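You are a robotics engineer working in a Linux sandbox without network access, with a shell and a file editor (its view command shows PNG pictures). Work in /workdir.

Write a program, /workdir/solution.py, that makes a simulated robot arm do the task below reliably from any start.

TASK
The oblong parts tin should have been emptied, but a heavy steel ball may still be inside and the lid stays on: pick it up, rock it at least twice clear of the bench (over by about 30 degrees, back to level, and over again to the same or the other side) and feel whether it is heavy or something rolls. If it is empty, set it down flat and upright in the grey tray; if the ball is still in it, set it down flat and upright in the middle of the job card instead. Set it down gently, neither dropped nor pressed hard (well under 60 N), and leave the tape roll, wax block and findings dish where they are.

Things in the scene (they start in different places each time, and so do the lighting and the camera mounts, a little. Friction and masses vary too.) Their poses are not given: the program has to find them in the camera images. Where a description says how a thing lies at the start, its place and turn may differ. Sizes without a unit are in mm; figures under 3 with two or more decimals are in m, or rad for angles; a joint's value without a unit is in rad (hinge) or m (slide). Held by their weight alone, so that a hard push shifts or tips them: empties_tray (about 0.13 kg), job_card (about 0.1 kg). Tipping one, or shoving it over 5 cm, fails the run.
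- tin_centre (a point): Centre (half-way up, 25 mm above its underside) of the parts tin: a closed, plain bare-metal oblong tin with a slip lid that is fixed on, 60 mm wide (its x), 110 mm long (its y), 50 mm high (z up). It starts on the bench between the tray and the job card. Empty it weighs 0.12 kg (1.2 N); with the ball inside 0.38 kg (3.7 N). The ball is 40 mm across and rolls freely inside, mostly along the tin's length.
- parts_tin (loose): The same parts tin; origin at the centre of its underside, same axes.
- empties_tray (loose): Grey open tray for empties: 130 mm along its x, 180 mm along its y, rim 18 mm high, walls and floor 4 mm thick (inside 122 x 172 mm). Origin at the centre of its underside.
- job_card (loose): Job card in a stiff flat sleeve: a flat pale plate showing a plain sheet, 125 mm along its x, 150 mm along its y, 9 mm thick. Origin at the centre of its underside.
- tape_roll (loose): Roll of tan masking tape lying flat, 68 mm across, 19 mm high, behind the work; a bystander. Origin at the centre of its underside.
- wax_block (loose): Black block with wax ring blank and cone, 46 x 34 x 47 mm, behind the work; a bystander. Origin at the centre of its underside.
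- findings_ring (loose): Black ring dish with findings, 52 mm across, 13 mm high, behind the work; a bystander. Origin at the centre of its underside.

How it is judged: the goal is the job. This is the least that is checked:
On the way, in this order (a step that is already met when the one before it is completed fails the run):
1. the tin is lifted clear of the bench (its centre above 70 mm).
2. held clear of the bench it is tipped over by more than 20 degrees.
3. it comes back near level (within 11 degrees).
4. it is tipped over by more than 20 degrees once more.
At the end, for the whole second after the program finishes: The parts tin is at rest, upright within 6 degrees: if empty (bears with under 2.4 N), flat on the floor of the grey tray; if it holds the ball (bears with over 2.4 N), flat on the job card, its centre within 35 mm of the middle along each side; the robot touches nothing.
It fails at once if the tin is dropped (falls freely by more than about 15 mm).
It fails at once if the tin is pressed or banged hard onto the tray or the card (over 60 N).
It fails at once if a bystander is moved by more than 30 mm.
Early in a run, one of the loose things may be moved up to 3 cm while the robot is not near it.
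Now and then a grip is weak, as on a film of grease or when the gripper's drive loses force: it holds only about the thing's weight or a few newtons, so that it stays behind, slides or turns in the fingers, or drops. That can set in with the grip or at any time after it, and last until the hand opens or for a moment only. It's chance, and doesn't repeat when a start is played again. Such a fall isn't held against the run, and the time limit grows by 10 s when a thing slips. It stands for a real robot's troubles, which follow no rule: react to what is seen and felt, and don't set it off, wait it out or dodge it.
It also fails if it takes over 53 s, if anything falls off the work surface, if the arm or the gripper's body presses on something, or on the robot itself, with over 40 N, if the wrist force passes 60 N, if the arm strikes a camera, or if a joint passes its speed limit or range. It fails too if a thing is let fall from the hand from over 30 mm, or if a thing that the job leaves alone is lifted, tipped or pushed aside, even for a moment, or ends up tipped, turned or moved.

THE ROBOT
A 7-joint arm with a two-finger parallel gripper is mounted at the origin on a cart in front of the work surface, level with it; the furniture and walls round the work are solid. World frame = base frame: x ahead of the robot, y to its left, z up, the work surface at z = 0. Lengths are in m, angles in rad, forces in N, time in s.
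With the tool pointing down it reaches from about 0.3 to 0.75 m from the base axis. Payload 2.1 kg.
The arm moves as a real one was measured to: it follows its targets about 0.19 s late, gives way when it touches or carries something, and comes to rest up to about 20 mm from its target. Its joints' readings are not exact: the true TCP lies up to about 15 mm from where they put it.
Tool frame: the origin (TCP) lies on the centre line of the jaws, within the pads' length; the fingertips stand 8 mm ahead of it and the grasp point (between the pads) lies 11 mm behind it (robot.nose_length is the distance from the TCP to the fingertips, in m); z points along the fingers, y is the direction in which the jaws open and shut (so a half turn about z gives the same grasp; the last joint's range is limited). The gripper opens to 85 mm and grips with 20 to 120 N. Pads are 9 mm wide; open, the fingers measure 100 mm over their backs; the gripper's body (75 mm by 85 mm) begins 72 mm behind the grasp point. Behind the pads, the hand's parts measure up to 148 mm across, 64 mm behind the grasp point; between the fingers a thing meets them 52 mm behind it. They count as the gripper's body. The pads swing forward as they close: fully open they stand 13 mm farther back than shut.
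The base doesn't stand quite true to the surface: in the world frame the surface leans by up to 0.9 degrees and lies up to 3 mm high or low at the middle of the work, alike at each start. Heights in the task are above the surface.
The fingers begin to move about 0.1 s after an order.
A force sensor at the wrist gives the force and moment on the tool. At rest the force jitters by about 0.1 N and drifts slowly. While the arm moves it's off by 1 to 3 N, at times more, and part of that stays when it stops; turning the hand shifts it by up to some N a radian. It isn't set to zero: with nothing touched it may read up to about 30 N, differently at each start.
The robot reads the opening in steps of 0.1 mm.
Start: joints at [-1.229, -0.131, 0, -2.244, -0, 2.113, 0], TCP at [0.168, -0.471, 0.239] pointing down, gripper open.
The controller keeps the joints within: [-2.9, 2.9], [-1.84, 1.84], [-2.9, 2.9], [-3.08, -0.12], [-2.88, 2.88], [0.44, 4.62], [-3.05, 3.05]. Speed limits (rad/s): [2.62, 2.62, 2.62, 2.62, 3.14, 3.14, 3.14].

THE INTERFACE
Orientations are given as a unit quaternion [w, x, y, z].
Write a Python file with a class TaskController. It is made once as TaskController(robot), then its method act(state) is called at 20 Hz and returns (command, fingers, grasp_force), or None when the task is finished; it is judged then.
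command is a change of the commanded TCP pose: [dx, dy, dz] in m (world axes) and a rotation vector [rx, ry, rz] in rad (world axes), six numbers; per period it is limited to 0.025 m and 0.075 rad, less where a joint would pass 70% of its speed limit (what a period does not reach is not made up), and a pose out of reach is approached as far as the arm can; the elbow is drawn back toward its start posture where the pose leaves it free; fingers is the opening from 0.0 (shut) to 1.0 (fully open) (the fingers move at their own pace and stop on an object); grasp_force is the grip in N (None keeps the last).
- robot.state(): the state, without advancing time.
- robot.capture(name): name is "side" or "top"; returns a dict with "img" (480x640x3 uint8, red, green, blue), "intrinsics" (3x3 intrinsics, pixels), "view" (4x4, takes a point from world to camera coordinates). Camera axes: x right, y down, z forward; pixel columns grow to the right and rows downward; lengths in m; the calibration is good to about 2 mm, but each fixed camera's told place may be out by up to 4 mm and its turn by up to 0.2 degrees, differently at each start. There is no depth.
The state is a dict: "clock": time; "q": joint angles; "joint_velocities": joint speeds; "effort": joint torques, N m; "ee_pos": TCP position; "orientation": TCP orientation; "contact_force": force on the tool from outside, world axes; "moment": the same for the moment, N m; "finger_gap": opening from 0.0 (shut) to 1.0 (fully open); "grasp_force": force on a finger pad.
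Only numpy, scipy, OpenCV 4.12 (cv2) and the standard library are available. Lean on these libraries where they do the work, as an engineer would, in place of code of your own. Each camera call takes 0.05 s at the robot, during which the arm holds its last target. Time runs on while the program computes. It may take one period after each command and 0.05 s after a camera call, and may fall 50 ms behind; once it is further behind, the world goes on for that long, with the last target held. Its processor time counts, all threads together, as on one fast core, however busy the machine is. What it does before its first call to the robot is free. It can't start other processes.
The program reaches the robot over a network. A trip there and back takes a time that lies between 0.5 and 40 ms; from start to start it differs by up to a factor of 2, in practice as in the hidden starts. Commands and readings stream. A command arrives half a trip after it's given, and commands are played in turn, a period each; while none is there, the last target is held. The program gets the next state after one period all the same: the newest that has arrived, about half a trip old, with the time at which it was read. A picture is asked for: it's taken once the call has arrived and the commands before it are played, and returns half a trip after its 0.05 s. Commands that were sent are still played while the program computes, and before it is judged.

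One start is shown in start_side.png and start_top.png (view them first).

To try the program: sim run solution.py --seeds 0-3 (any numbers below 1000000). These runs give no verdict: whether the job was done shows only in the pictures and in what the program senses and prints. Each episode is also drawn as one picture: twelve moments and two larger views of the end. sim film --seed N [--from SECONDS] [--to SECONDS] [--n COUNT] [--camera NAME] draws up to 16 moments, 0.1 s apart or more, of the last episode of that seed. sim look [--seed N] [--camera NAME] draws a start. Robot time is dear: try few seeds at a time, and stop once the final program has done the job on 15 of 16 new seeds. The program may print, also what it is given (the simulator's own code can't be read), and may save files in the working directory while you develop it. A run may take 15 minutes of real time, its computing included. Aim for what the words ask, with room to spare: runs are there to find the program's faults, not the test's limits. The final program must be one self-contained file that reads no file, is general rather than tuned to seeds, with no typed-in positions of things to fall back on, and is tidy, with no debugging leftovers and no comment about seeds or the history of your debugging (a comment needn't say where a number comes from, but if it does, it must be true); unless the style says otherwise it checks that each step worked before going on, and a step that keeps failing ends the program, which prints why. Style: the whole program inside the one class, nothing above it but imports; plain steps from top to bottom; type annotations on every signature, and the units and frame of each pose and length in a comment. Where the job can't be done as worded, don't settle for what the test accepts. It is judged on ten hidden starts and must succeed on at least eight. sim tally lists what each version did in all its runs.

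View /workdir/start_side.png

View /workdir/start_top.png

```bash
cd /workdir; ls -la; sim --help; sim run --help; sim look --help; python -V; nproc
```

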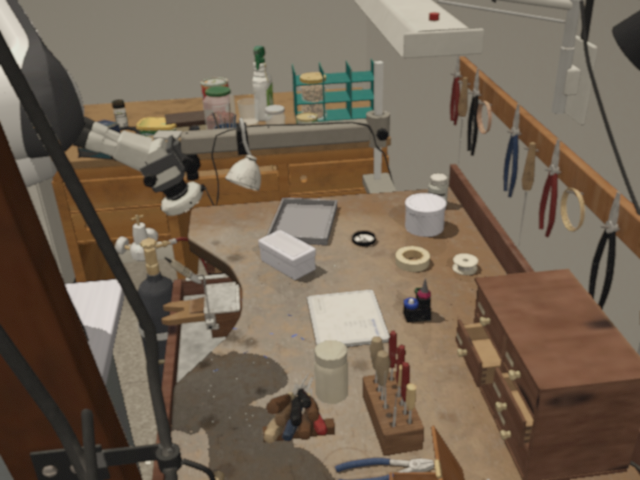

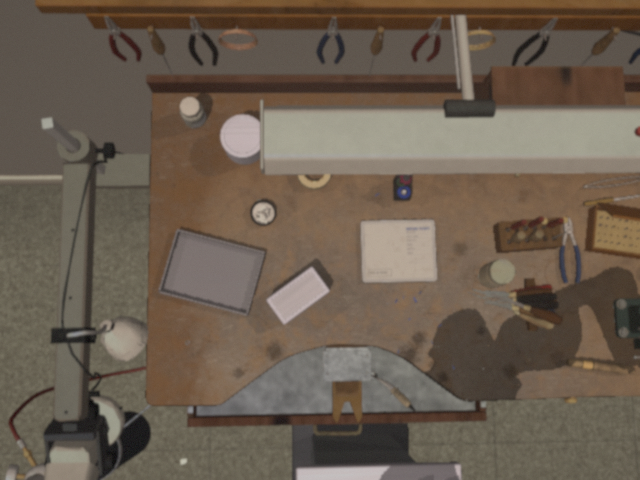

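```text
total 748
drwxr-xr-x  3 agent agent   4096 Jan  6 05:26 .
drwxr-xr-x 23 root  root    4096 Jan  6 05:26 ..
drwxr-xr-x  2 agent agent   4096 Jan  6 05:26 pics
-rw-r--r--  1 agent agent 349002 Jan  1  1970 start_side.png
-rw-r--r--  1 agent agent 400325 Jan  1  1970 start_top.png
usage: sim [-h] {run,look,film,tally} ...

positional arguments:
  {run,look,film,tally}

options:
  -h, --help            show this help message and exit
usage: sim run [-h] [--seeds SEEDS] [--film] program

positional arguments:
  program

options:
  -h, --help     show this help message and exit
  --seeds SEEDS
  --film
usage: sim look [-h] [--seed SEED] [--camera CAMERA]

options:
  -h, --help       show this help message and exit
  --seed SEED
  --camera CAMERA
Python 3.13.15
4
```

```bash
cd /workdir; sim look --seed 1; sim look --seed 2 --camera top; ls pics
mkdir -p dev data; cat > dev/grab.py <<'E'
import numpy as np, pickle, os, glob
class TaskController:
    def __init__(s, robot):
        s.r=robot
        print([a for a in dir(robot) if not a.startswith('_')], robot.nose_length)
    def act(s, st):
        d={n:s.r.capture(n) for n in ('top','side')}
        d['st']=st
        n=len(glob.glob('/workdir/data/g*.pkl'))
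        pickle.dump(d,open(f'/workdir/data/g{n:02d}.pkl','wb'))
        if n==0:
            print(st)
        for k in ('top','side'):
            print(k,d[k]['intrinsics'].round(1).tolist(),np.linalg.inv(d[k]['view']).round(3).tolist())
        return None
E
sim run dev/grab.py --seeds 0-1; ls data pics
```

```text
picture: /workdir/pics/look_1.png
picture: /workdir/pics/look_2.png
look_1.png
look_2.png
seed 0: ran (1.42 s)
  peaks (forces smoothed over 0.04 s; joint_speed as a share of its limit): {'wrist_N': 0.04, 'joint_speed': 0.0}
  printed:
    ['Unreachable', 'capture', 'nose_length', 'state'] 0.008
    top [[693.9, 0.0, 328.4], [0.0, 693.9, 243.8], [0.0, 0.0, 1.0]] [[0.004, -0.991, 0.137, 0.411], [-1.0, -0.008, -0.024, 0.158], [0.024, -0.137, -0.99, 1.348], [0.0, 0.0, 0.0, 1.0]]
    side [[685.5, 0.0, 331.8], [0.0, 685.5, 241.7], [0.0, 0.0, 1.0]] [[0.988, -0.101, 0.117, 0.421], [-0.153, -0.501, 0.852, -1.012], [-0.027, -0.859, -0.511, 0.717], [0.0, 0.0, 0.0, 1.0]]
seed 1: ran (1.42 s)
  peaks (forces smoothed over 0.04 s; joint_speed as a share of its limit): {'wrist_N': 0.04, 'joint_speed': 0.0}
  printed:
    ['Unreachable', 'capture', 'nose_length', 'state'] 0.008
    {'clock': 0.0, 'q': array([-1.22899816e+00, -1.30965664e-01,  1.85758961e-06, -2.25080891e+00,
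            2.67347224e-06,  2.11239272e+00, -3.92678385e-06]), 'joint_velocities': array([-0.00071462, -0.00025296,  0.00094289,  0.00039384,  0.00050108,
            0.00068161,  0.00037529]), 'effort': array([ 1.10645763e-01, -2.66621024e+01,  1.91171443e-02,  2.41925895e+01,
            7.03658663e-01,  2.68158074e+00, -2.89458239e-02]), 'ee_pos': array([ 0.16657849, -0.46822672,  0.23596863]), 'orientation': array([-0.00214863,  0.81705795, -0.57654352, -0.00304317]), 'contact_force': array([  2.11244036, -13.27293517,  -6.04583553]), 'moment': array([ 0.03092531, -0.01939694,  0.02614205]), 'grasp_force': 0.0, 'finger_gap': 0.999344262295082}
    top [[693.9, 0.0, 328.4], [0.0, 693.9, 243.8], [0.0, 0.0, 1.0]] [[-0.019, -0.993, 0.113, 0.413], [-0.999, 0.016, -0.03, 0.147], [0.028, -0.113, -0.993, 1.345], [0.0, 0.0, 0.0, 1.0]]
    side [[685.5, 0.0, 331.8], [0.0, 685.5, 241.7], [0.0, 0.0, 1.0]] [[0.991, -0.087, 0.103, 0.438], [-0.134, -0.531, 0.837, -1.007], [-0.017, -0.843, -0.538, 0.74], [0.0, 0.0, 0.0, 1.0]]
2 run
data:
g00.pkl
g01.pkl

pics:
look_1.png
look_2.png
```

View /workdir/pics/look_1.png

View /workdir/pics/look_2.png

```bash
cd /workdir; sim tally; python -c "
import cv2;print(cv2.imread('pics/look_1.png').shape,cv2.imread('pics/look_2.png').shape)"; python -c "import matplotlib"
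```

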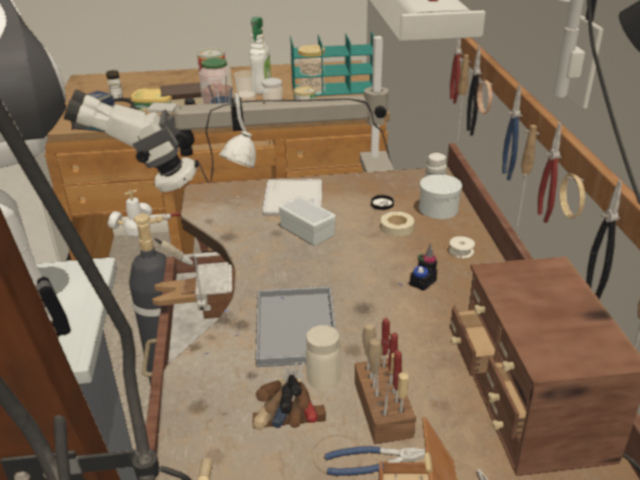

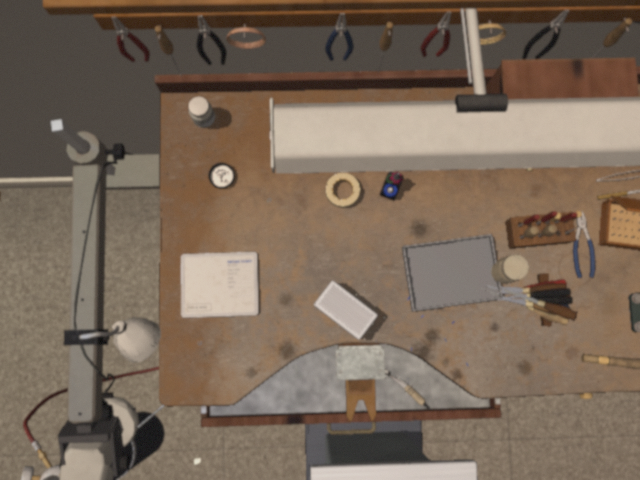

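```text
version 1, dev/grab.py: 2 runs, on seeds 0-1; peak wrist force 0 N, highest fall 0 mm, largest shift of a thing to be left alone 0 mm
The program as it stands hasn't run.
(480, 640, 3) (480, 640, 3)
Traceback (most recent call last):
  File "<string>", line 1, in <module>
    import matplotlib
ModuleNotFoundError: No module named 'matplotlib'
```

```bash
cd /workdir; sed -i '/print/d;/if n==0/d;/for k in/d' dev/grab.py; sim run dev/grab.py --seeds 2-13 | grep -c ran; ls data
cat > dev/ortho.py <<'E'
import numpy as np, pickle, glob, cv2
def ortho(c,z=0,x0=.2,x1=.85,y0=-.35,y1=.5,r=.002):
    xs=np.arange(x1,x0,-r); ys=np.arange(y1,y0,-r)
    Y,X=np.meshgrid(ys,xs)
    P=np.stack([X,Y,X*0+z,X*0+1],-1)@c['view'].T
    uv=P[...,:3]@c['intrinsics'].T; uv=(uv[...,:2]/uv[...,2:]).astype(np.float32)
    return cv2.remap(c['img'],uv[...,0],uv[...,1],cv2.INTER_LINEAR)[...,::-1]
if __name__=='__main__':
    D=[pickle.load(open(f,'rb')) for f in sorted(glob.glob('data/g*.pkl'))]
    T=[ortho(d['top']) for d in D]; T+= [T[0]*0]*(16-len(T))
    cv2.imwrite('pics/o.png',np.vstack([np.hstack(T[i:i+4]) for i in range(0,16,4)]))
    T=[d['side']['img'][130:400,150:520,::-1] for d in D]; T+= [T[0]*0]*(16-len(T))
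    cv2.imwrite('pics/s.png',np.vstack([np.hstack(T[i:i+4]) for i in range(0,16,4)]))
E
python dev/ortho.py
```

View /workdir/pics/o.png

View /workdir/pics/s.png

```text
12
g00.pkl
g01.pkl
g02.pkl
g03.pkl
g04.pkl
g05.pkl
g06.pkl
g07.pkl
g08.pkl
g09.pkl
g10.pkl
g11.pkl
g12.pkl
g13.pkl
```

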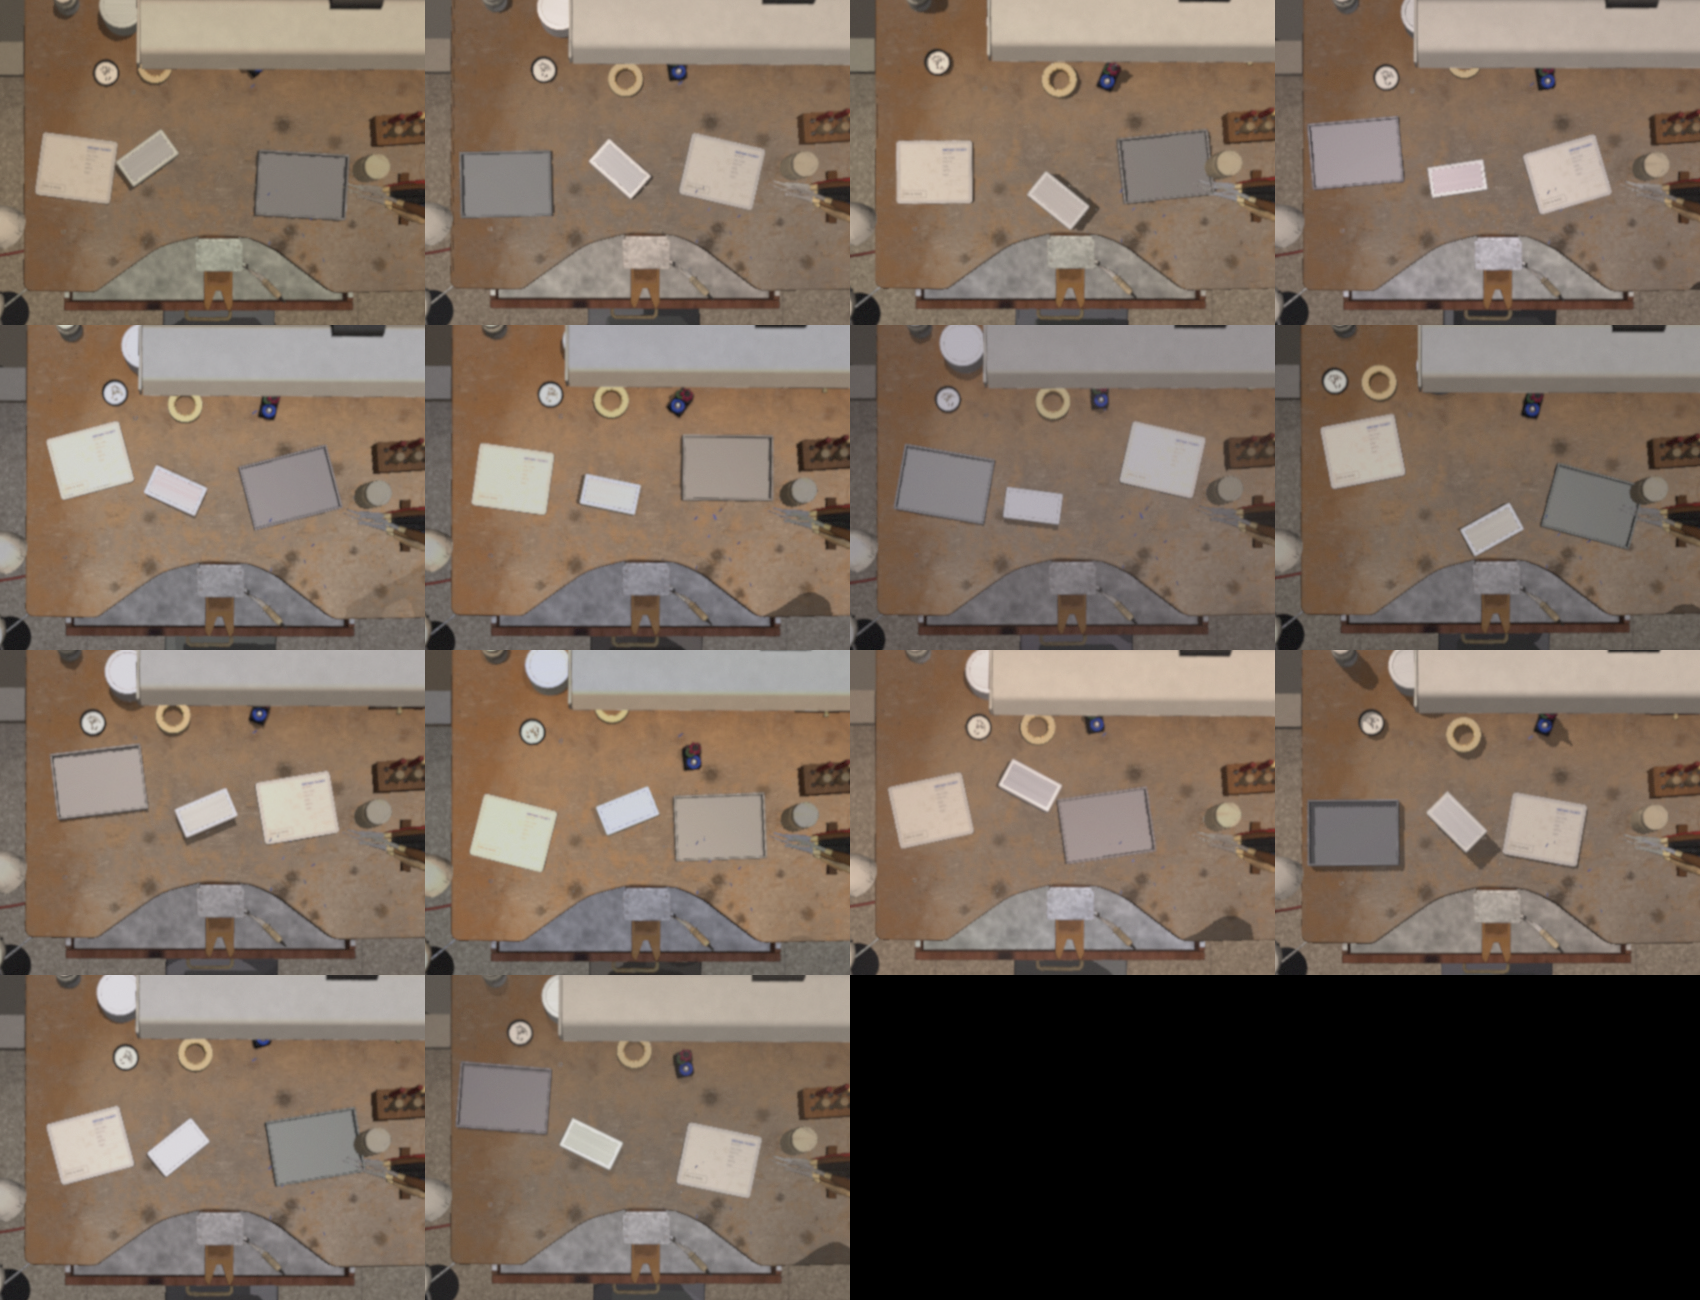

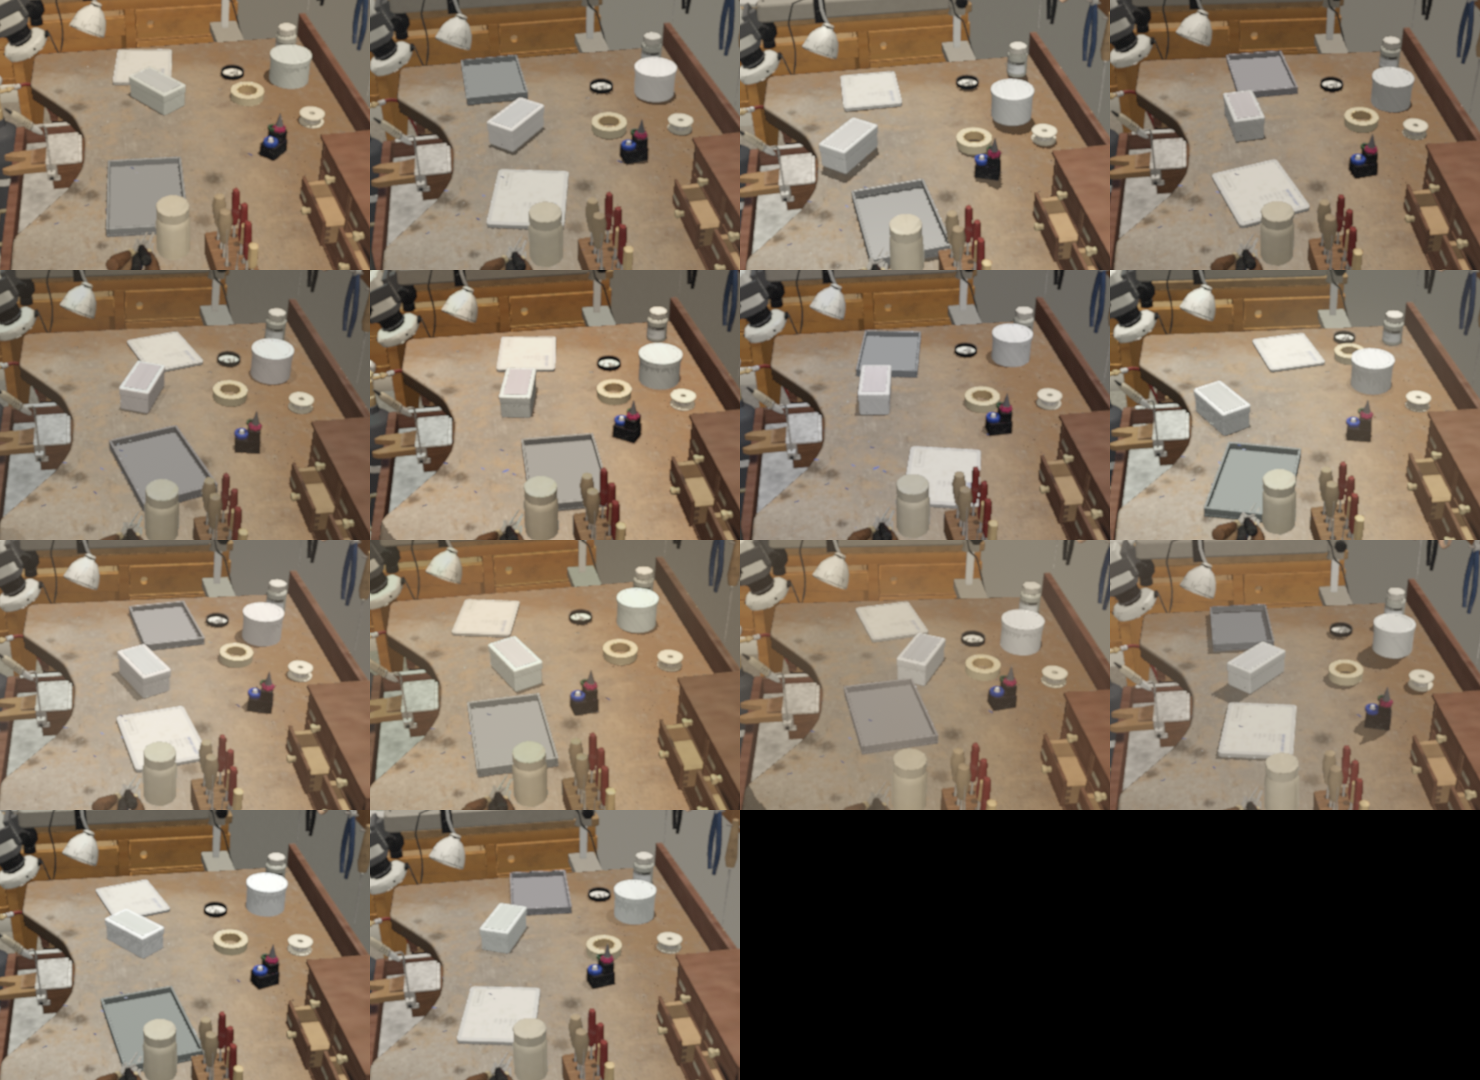

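```bash
cd /workdir; cat > dev/v.py <<'E'
import pickle,cv2,numpy as np
d=pickle.load(open('data/g02.pkl','rb'))
cv2.imwrite('pics/a.png',cv2.resize(np.hstack([d['side']['img'],d['top']['img']])[...,::-1],None,fx=1.5,fy=1.5,interpolation=cv2.INTER_CUBIC))
for i in range(14):
    s=pickle.load(open(f'data/g{i:02d}.pkl','rb'))['st']; print(s['ee_pos'].round(4),s['q'].round(4),s['moment'].round(2),s['contact_force'].round(1))
E
python dev/v.py
```

View /workdir/pics/a.png

```text
[ 0.1666 -0.4682  0.236 ] [-1.229  -0.131   0.     -2.2508  0.      2.1124 -0.    ] [ 0.03 -0.02  0.03] [  2.1 -13.3  -6. ]
[ 0.1666 -0.4682  0.236 ] [-1.229  -0.131   0.     -2.2508 -0.      2.1124  0.    ] [ 0.43 -0.02  0.12] [  7.2  14.  -23.5]
[ 0.1666 -0.4682  0.236 ] [-1.229  -0.131   0.     -2.2508 -0.      2.1124  0.    ] [ 0.12 -0.3   0.07] [ -0.5  -5.1 -20.1]
[ 0.1666 -0.4682  0.236 ] [-1.229  -0.131  -0.     -2.2508  0.      2.1124  0.    ] [-0.01 -0.09  0.04] [ 6.6 -0.1  0.5]
[ 0.1666 -0.4682  0.236 ] [-1.229  -0.131   0.     -2.2508  0.      2.1124 -0.    ] [-0.06  0.44  0.15] [-16.4  -1.3  -5. ]
[ 0.1666 -0.4682  0.236 ] [-1.229  -0.131   0.     -2.2508  0.      2.1124 -0.    ] [-1.11 -0.12 -0.49] [  3.2 -16.5  -3.2]
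[ 0.1666 -0.4682  0.236 ] [-1.229  -0.131   0.     -2.2508 -0.      2.1124 -0.    ] [ 0.57  0.29 -0.54] [-7.3 18.6  2.1]
[ 0.1666 -0.4682  0.236 ] [-1.229  -0.131   0.     -2.2508  0.      2.1124 -0.    ] [-0.32 -0.1  -0.11] [  3.9 -13.1   1.5]
[ 0.1666 -0.4682  0.236 ] [-1.229  -0.131   0.     -2.2508 -0.      2.1124  0.    ] [-0.14  0.03  0.09] [ -7.3  -4.9 -10.4]
[ 0.1666 -0.4682  0.236 ] [-1.229  -0.131  -0.     -2.2508  0.      2.1124  0.    ] [ 0.2  -0.05 -0.  ] [-0.3  0.7 11.8]
[ 0.1666 -0.4682  0.236 ] [-1.229  -0.131   0.     -2.2508  0.      2.1124 -0.    ] [-0.31  0.56 -0.86] [ 4.7 24.2 14.1]
[ 0.1666 -0.4682  0.236 ] [-1.229  -0.131  -0.     -2.2508  0.      2.1124 -0.    ] [ 0.05  0.   -0.06] [-10.9   6.9  -8.3]
[ 0.1666 -0.4682  0.236 ] [-1.229  -0.131  -0.     -2.2508  0.      2.1124  0.    ] [-0.8   0.43  0.69] [ 5.6 18.2 -4.7]
[ 0.1666 -0.4682  0.236 ] [-1.229  -0.131   0.     -2.2508  0.      2.1124  0.    ] [ 0.24  0.08 -0.24] [-3.4 31.9  9. ]
```

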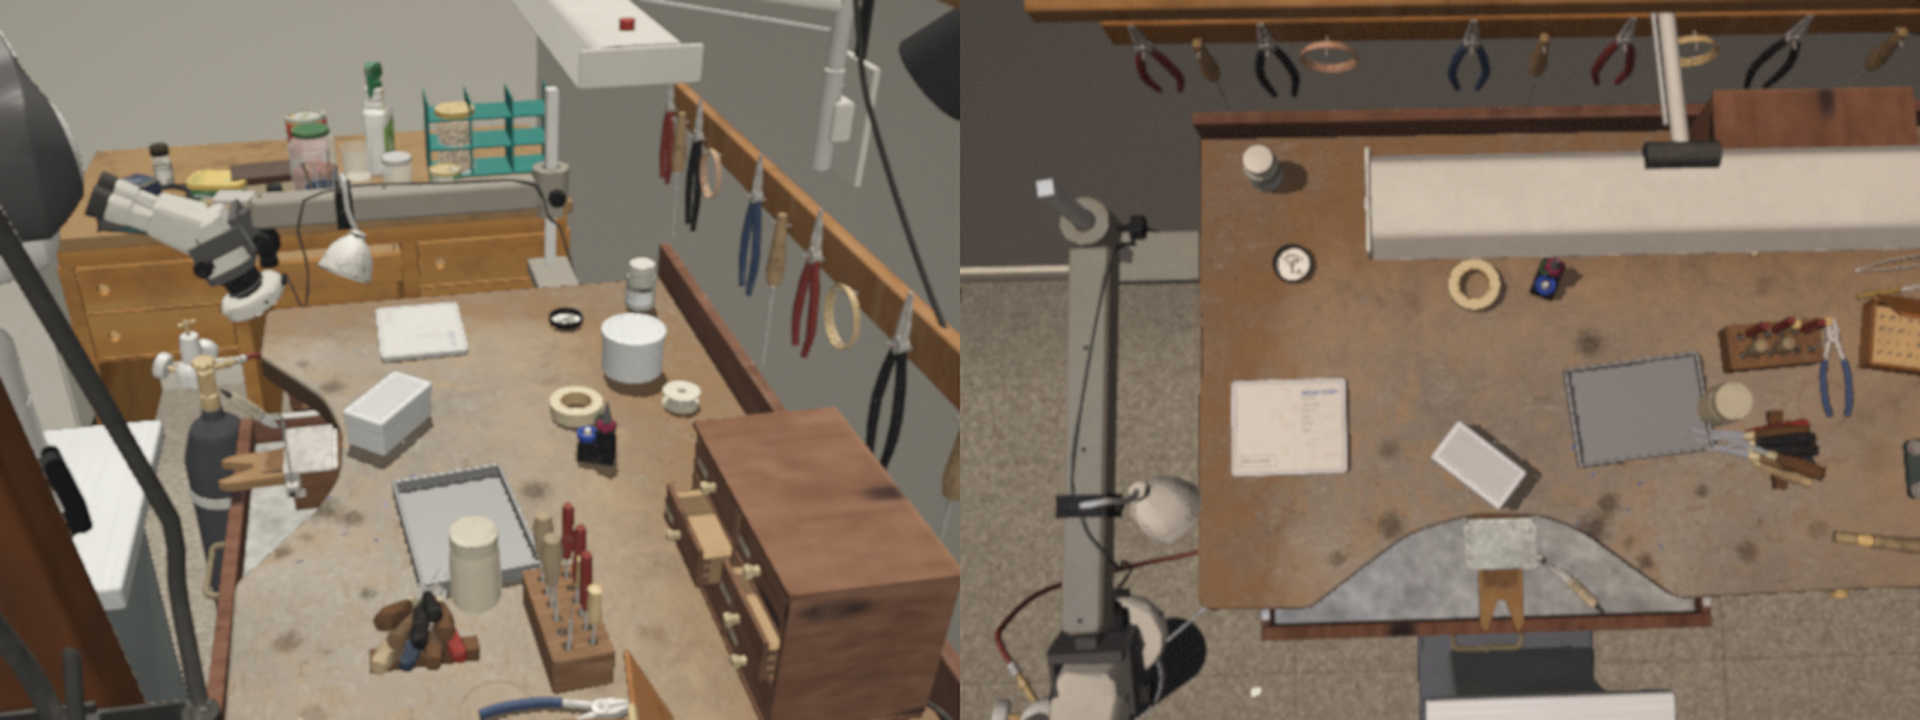

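```bash
cd /workdir; cat > dev/f.py <<'E'
import pickle,cv2,numpy as np,glob,time
from scipy.optimize import minimize
def ray(c,u,v):
    T=np.linalg.inv(c['view']); return T[:3,3],T[:3,:3]@np.linalg.solve(c['intrinsics'],[u,v,1])
d=pickle.load(open('data/g02.pkl','rb'))
o,a=ray(d['top'],(1400-960)/1.5,258/1.5);_,b=ray(d['top'],(1800-960)/1.5,252/1.5);n=np.cross(a,b)
for uv in [(580,85),(580,52),(537,35)]:
    p,r=ray(d['side'],uv[0]/1.5,uv[1]/1.5);print(p+r*((o-p)@n)/(r@n))
def tri(us,ut):
    p,r=ray(d['side'],us[0]/1.5,us[1]/1.5);o,a=ray(d['top'],(ut[0]-960)/1.5,ut[1]/1.5)
    t=np.linalg.lstsq(np.c_[r,-a],o-p,rcond=None)[0];return p+r*t[0],o+a*t[1]
print('jar',tri((473,532),(1730,402)),'spot',tri((347,260),(1165,510)))
def project(c,P):
    q=(P@c['view'][:3,:3].T+c['view'][:3,3])@c['intrinsics'].T
    return (q[...,:2]/q[...,2:]).astype(np.float32)
def find(c,size,centre=(.52,.08),reach=.45,r=.003):
    img=cv2.GaussianBlur(c['img'].astype(np.float32),(0,0),.8)
    g=np.arange(-reach,reach,r);A,B=np.meshgrid(g,g,indexing='ij')
    uv=project(c,np.stack([A+centre[0],B+centre[1],A*0+size[2]],-1))
    plan=cv2.remap(img,uv[...,0],uv[...,1],cv2.INTER_LINEAR)
    n=len(g);w,l=size[0]/r,size[1]/r;hw,hl=round(w/2),round(l/2)
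    out=[]
    for yaw in np.arange(-90,90,4):
        M=cv2.getRotationMatrix2D((reach/r,reach/r),-float(yaw),1)
        im=cv2.warpAffine(plan,M,(n,n),borderMode=cv2.BORDER_REPLICATE)
        ga=cv2.blur(cv2.Sobel(im,-1,0,1,scale=1/8),(int(l*.45)*2+1,1));gb=cv2.blur(cv2.Sobel(im,-1,1,0,scale=1/8),(1,int(w*.45)*2+1))
        one=np.ones((1,3),np.float32)
        ga=cv2.dilate(cv2.transform(ga*ga,one),np.ones((3,1)))**.125;gb=cv2.dilate(cv2.transform(gb*gb,one),np.ones((1,3)))**.125
        s=np.roll(ga,hw,0)*np.roll(ga,-hw,0)*np.roll(gb,hl,1)*np.roll(gb,-hl,1)
        _,m,_,(j,i)=cv2.minMaxLoc(s)
        b,a=cv2.invertAffineTransform(M)@[j,i,1]
        out.append((m,a*r-reach+centre[0],b*r-reach+centre[1],yaw))
    return sorted(out,reverse=True)
for f in sorted(glob.glob('data/g*.pkl')):
    d=pickle.load(open(f,'rb'));t=time.process_time();print(f)
    for nm,s in dict(tin=(.06,.11,.05),tray=(.13,.18,.018),card=(.125,.15,.009)).items():
        o=np.array(find(d['top'],s));oth=[x for x in o if np.hypot(*(x[1:3]-o[0,1:3]))>.05]
        print('  ',nm,o[0].round(3),oth[0].round(3))
    print(time.process_time()-t)
E
python dev/f.py
```

```text
[ 0.59374384 -0.32763993  0.54163133]
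[ 0.58606789 -0.36091715  0.57208058]
[ 0.59766672 -0.13821164  0.53298051]
jar (array([ 0.51554422, -0.23004162,  0.08172732]), array([ 0.51523288, -0.2300374 ,  0.08169776])) spot (array([0.40313951, 0.47658736, 0.06449588]), array([0.4017366 , 0.47654277, 0.06448014]))
data/g00.pkl
   tin [46.872  0.531  0.203 34.   ] [26.684  0.844 -0.195 -2.   ]
   tray [ 28.86    0.922  -0.241 -90.   ] [23.883  0.516  0.358 -6.   ]
   card [39.927  0.512  0.346 -6.   ] [ 25.525   0.943  -0.157 -90.   ]
0.20258755200000012
data/g01.pkl
   tin [ 67.785   0.51    0.113 -42.   ] [ 36.721   0.829   0.236 -90.   ]
   tray [ 23.396   0.961  -0.163 -86.   ] [ 21.897   0.955  -0.298 -82.   ]
   card [ 37.121   0.506  -0.09  -14.   ] [ 25.065   0.973  -0.162 -86.   ]
0.20088772200000005
data/g02.pkl
   tin [ 60.44    0.449   0.086 -38.   ] [30.663  0.857 -0.196  2.   ]
   tray [31.268  0.194  0.037 -2.   ] [ 30.935   0.931  -0.241 -90.   ]
   card [49.224  0.505  0.335  2.   ] [ 25.825   0.82    0.287 -90.   ]
0.19940886400000002
data/g03.pkl
   tin [59.79   0.492  0.136 10.   ] [27.637  0.989  0.33  86.   ]
   tray [27.329  0.191  0.034 -2.   ] [ 25.684   0.925  -0.253 -86.   ]
   card [42.447  0.5   -0.081 18.   ] [24.994  0.19   0.083  2.   ]
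0.2006542229999999
data/g04.pkl
   tin [ 53.002   0.516   0.15  -22.   ] [31.008  0.582 -0.281  6.   ]
   tray [ 28.217   0.967  -0.151 -90.   ] [22.602  0.583  0.3   14.   ]
   card [51.175  0.58   0.324 14.   ] [ 27.209   0.969  -0.15  -86.   ]
0.20219231199999999
data/g05.pkl
   tin [ 55.825   0.508   0.131 -10.   ] [30.264  0.585 -0.284  6.   ]
   tray [ 25.421   0.934  -0.246 -86.   ] [21.513  0.565 -0.102 -2.   ]
   card [45.27   0.54   0.328 -6.   ] [ 27.05    0.961  -0.151 -90.   ]
0.197576894
data/g06.pkl
   tin [45.163  0.487  0.135 -6.   ] [22.646  0.856 -0.186  6.   ]
   tray [ 24.207   0.948  -0.272 -86.   ] [22.071  0.192  0.03   2.   ]
   card [ 37.011   0.581  -0.121 -14.   ] [ 20.959   0.957  -0.235 -86.   ]
0.19639098499999985
data/g07.pkl
   tin [52.552  0.441  0.073 30.   ] [25.348  0.591 -0.284  6.   ]
   tray [23.86   0.196  0.082 -2.   ] [ 21.21    0.925  -0.256 -86.   ]
   card [45.306  0.598  0.328 10.   ] [24.294  0.198  0.105  2.   ]
0.1968311250000001
data/g08.pkl
   tin [63.571  0.518  0.092 22.   ] [33.105  0.872 -0.193  2.   ]
   tray [ 32.022   0.948  -0.239 -86.   ] [25.973  0.538 -0.106 10.   ]
   card [47.691  0.538 -0.09  10.   ] [ 25.181   0.96   -0.271 -86.   ]
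0.19851484300000033
data/g09.pkl
   tin [57.101  0.526  0.098 22.   ] [28.789  0.589 -0.287  6.   ]
   tray [ 27.002   0.94   -0.254 -86.   ] [ 23.905   0.94   -0.163 -90.   ]
   card [ 50.812   0.486   0.327 -14.   ] [ 24.643   0.964  -0.16  -90.   ]
0.19815881400000013
data/g10.pkl
   tin [ 59.378   0.572   0.138 -26.   ] [31.587  0.989  0.333 86.   ]
   tray [ 31.655   0.925  -0.241 -90.   ] [ 30.542   0.924  -0.15  -86.   ]
   card [38.768  0.526  0.34  10.   ] [25.341  0.193  0.248 -2.   ]
0.19872857300000035
data/g11.pkl
   tin [ 54.655   0.502   0.138 -46.   ] [30.572  0.86  -0.202  2.   ]
   tray [ 28.234   0.972  -0.15  -86.   ] [23.316  0.484  0.34   2.   ]
   card [ 4.2491e+01  4.9000e-01 -3.7000e-02 -1.0000e+01] [ 28.16    0.984  -0.152 -86.   ]
0.19954397299999993
data/g12.pkl
   tin [60.538  0.502  0.142 38.   ] [33.041  0.851 -0.191  2.   ]
   tray [29.517  0.514  0.304 14.   ] [ 28.588   0.951  -0.272 -86.   ]
   card [49.42   0.509  0.322 14.   ] [ 29.513   0.964  -0.148 -90.   ]
0.19882941399999998
data/g13.pkl
   tin [ 66.218   0.508   0.166 -26.   ] [ 25.688   0.187   0.131 -90.   ]
   tray [31.085  0.19   0.074 -2.   ] [ 26.803   0.928  -0.238 -90.   ]
   card [ 39.893   0.482  -0.084 -10.   ] [ 23.802   0.939  -0.276 -86.   ]
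0.19540523499999995
```

```bash
cd /workdir; cat > dev/f.py <<'E'
import pickle,cv2,numpy as np,glob,time
def project(c,P):
    q=(P@c['view'][:3,:3].T+c['view'][:3,3])@c['intrinsics'].T
    return (q[...,:2]/q[...,2:]).astype(np.float32)
def find(c,size,mix,centre=(.52,.08),reach=.45,r=.003):
    img=cv2.GaussianBlur(np.log(c['img'].astype(np.float32)+20)@np.float32(mix),(0,0),.8)
    g=np.arange(-reach,reach,r);A,B=np.meshgrid(g,g,indexing='ij')
    uv=project(c,np.stack([A+centre[0],B+centre[1],A*0+size[2]],-1))
    plan=cv2.remap(img,uv[...,0],uv[...,1],cv2.INTER_LINEAR)
    ok=((np.hypot(A+centre[0],B+centre[1])<.75)&(A+centre[0]>.3)).astype(np.float32)
    n=len(g);w,l=size[0]/r,size[1]/r;hw,hl=round(w/2),round(l/2)
    out=[]
    for yaw in np.arange(-90,90,4):
        M=cv2.getRotationMatrix2D((reach/r,reach/r),-float(yaw),1)
        im=cv2.warpAffine(plan,M,(n,n),borderMode=cv2.BORDER_REPLICATE)
        ga=cv2.blur(cv2.Sobel(im,-1,0,1,scale=1/8),(int(l*.45)*2+1,1));gb=cv2.blur(cv2.Sobel(im,-1,1,0,scale=1/8),(1,int(w*.45)*2+1))
        s=cv2.warpAffine(ok,M,(n,n))
        for gr,h,ax in((ga,hw,0),(-ga,-hw,0),(gb,hl,1),(-gb,-hl,1)):
            s*=np.roll(cv2.dilate(np.maximum(gr,.002),np.ones((3,3))),h,ax)
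        _,m,_,(j,i)=cv2.minMaxLoc(s)
        b,a=cv2.invertAffineTransform(M)@[j,i,1]
        out.append((m**.25,a*r-reach+centre[0],b*r-reach+centre[1],yaw))
    return sorted(out,reverse=True)
np.set_printoptions(suppress=True)
if __name__=='__main__':
  for f in sorted(glob.glob('data/g*.pkl')):
    d=pickle.load(open(f,'rb'));t=time.process_time();print(f)
    for nm,(s,m) in dict(tin=((.06,.11,.05),(0,0,1)),tray=((.13,.18,.018),(-1,0,1)),card=((.125,.15,.009),(0,0,1))).items():
        o=np.array(find(d['top'],s,m));oth=[x for x in o if np.hypot(*(x[1:3]-o[0,1:3]))>.05]
        print('  ',nm,o[0].round(3),oth[0].round(3) if oth else '')
    print(time.process_time()-t)
E
python dev/f.py
```

```text
data/g00.pkl
   tin [ 0.219  0.531  0.203 34.   ] [ 0.123  0.304  0.496 10.   ]
   tray [ 0.083  0.481 -0.102 -2.   ] [  0.034   0.508  -0.341 -14.   ]
   card [ 0.202  0.518  0.349 -6.   ] [ 0.05   0.314  0.148 78.   ]
0.353614324
data/g01.pkl
   tin [  0.255   0.506   0.113 -42.   ] [ 0.109  0.308  0.49  10.   ]
   tray [0.112 0.484 0.34  2.   ] [  0.033   0.513  -0.34  -18.   ]
   card [  0.16    0.508  -0.093 -14.   ] [ 0.063  0.32  -0.041  2.   ]
0.159308848
data/g02.pkl
   tin [  0.256   0.444   0.086 -38.   ] [ 0.119  0.302  0.489 10.   ]
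   tray [ 0.066  0.517 -0.125  6.   ] [ 0.04   0.505  0.342 -2.   ]
   card [0.222 0.505 0.332 2.   ] [ 0.061  0.418  0.116 46.   ]
0.15914579900000003
data/g03.pkl
   tin [ 0.233  0.489  0.135 10.   ] [  0.095   0.316   0.005 -90.   ]
   tray [0.121 0.544 0.339 6.   ] [ 0.031  0.341  0.144 86.   ]
   card [ 0.175  0.503 -0.08  18.   ] [ 0.072  0.314 -0.047  2.   ]
0.15379842
data/g04.pkl
   tin [  0.225   0.515   0.147 -22.   ] [ 0.124  0.304  0.493 10.   ]
   tray [ 0.092  0.526 -0.079 14.   ] [ 0.039  0.313  0.183 -2.   ]
   card [ 0.227  0.58   0.324 14.   ] [ 0.059  0.543 -0.366 -6.   ]
0.1577625600000001
data/g05.pkl
   tin [  0.252   0.504   0.128 -10.   ] [  0.095   0.499  -0.256 -90.   ]
   tray [ 0.082  0.565 -0.102 -2.   ] [  0.043   0.539   0.311 -10.   ]
   card [ 0.218  0.54   0.328 -6.   ] [ 0.06   0.467  0.136 82.   ]
0.15776707999999995
data/g06.pkl
   tin [ 0.209  0.483  0.132 -6.   ] [ 0.085  0.299  0.486 10.   ]
   tray [  0.117   0.531   0.313 -10.   ] [ 0.027  0.553 -0.111 78.   ]
   card [  0.171   0.578  -0.123 -14.   ] [  0.05    0.453   0.132 -86.   ]
0.15892625900000001
data/g07.pkl
   tin [ 0.235  0.439  0.071 30.   ] [ 0.127  0.31   0.491 10.   ]
   tray [  0.069   0.487  -0.128 -14.   ] [ 0.043  0.599  0.307 10.   ]
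   card [ 0.226  0.598  0.328 10.   ] [  0.081   0.489  -0.119 -14.   ]
0.15334843099999995
data/g08.pkl
   tin [ 0.265  0.519  0.089 22.   ] [  0.096   0.502  -0.253 -90.   ]
   tray [0.11  0.587 0.304 6.   ] [  0.033   0.517  -0.338 -18.   ]
   card [ 0.198  0.532 -0.094 10.   ] [ 0.061  0.554 -0.367 -6.   ]
0.15639949899999994
data/g09.pkl
   tin [ 0.252  0.524  0.094 22.   ] [  0.096   0.496  -0.256 -90.   ]
   tray [ 0.087  0.496 -0.086  2.   ] [  0.047   0.483   0.315 -14.   ]
   card [  0.234   0.483   0.327 -14.   ] [ 0.059  0.316 -0.041  6.   ]
0.15255156199999997
data/g10.pkl
   tin [  0.233   0.572   0.138 -26.   ] [ 0.099  0.302  0.489 10.   ]
   tray [ 0.068  0.497 -0.012 10.   ] [ 0.039  0.501 -0.367 -2.   ]
   card [ 0.183  0.526  0.337 10.   ] [ 0.064  0.316  0.093 -2.   ]
0.15802321900000016
data/g11.pkl
   tin [  0.228   0.5     0.14  -46.   ] [  0.086   0.493  -0.256 -90.   ]
   tray [0.117 0.484 0.343 2.   ] [  0.033   0.506  -0.341 -18.   ]
   card [  0.186   0.49   -0.04  -10.   ] [0.081 0.478 0.337 2.   ]
0.15344713100000007
data/g12.pkl
   tin [ 0.243  0.502  0.142 38.   ] [ 0.104  0.301  0.492 10.   ]
   tray [ 0.075  0.507 -0.123 10.   ] [  0.036   0.51   -0.339 -18.   ]
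   card [ 0.222  0.509  0.322 14.   ] [ 0.065  0.549 -0.368 -2.   ]
0.15592704999999984
data/g13.pkl
   tin [  0.261   0.506   0.167 -26.   ] [ 0.119  0.308  0.49  10.   ]
   tray [ 0.11   0.605  0.343 -6.   ] [ 0.028  0.341  0.147 86.   ]
   card [  0.166   0.479  -0.083 -10.   ] [ 0.064  0.32  -0.041  2.   ]
0.15460161999999977
```

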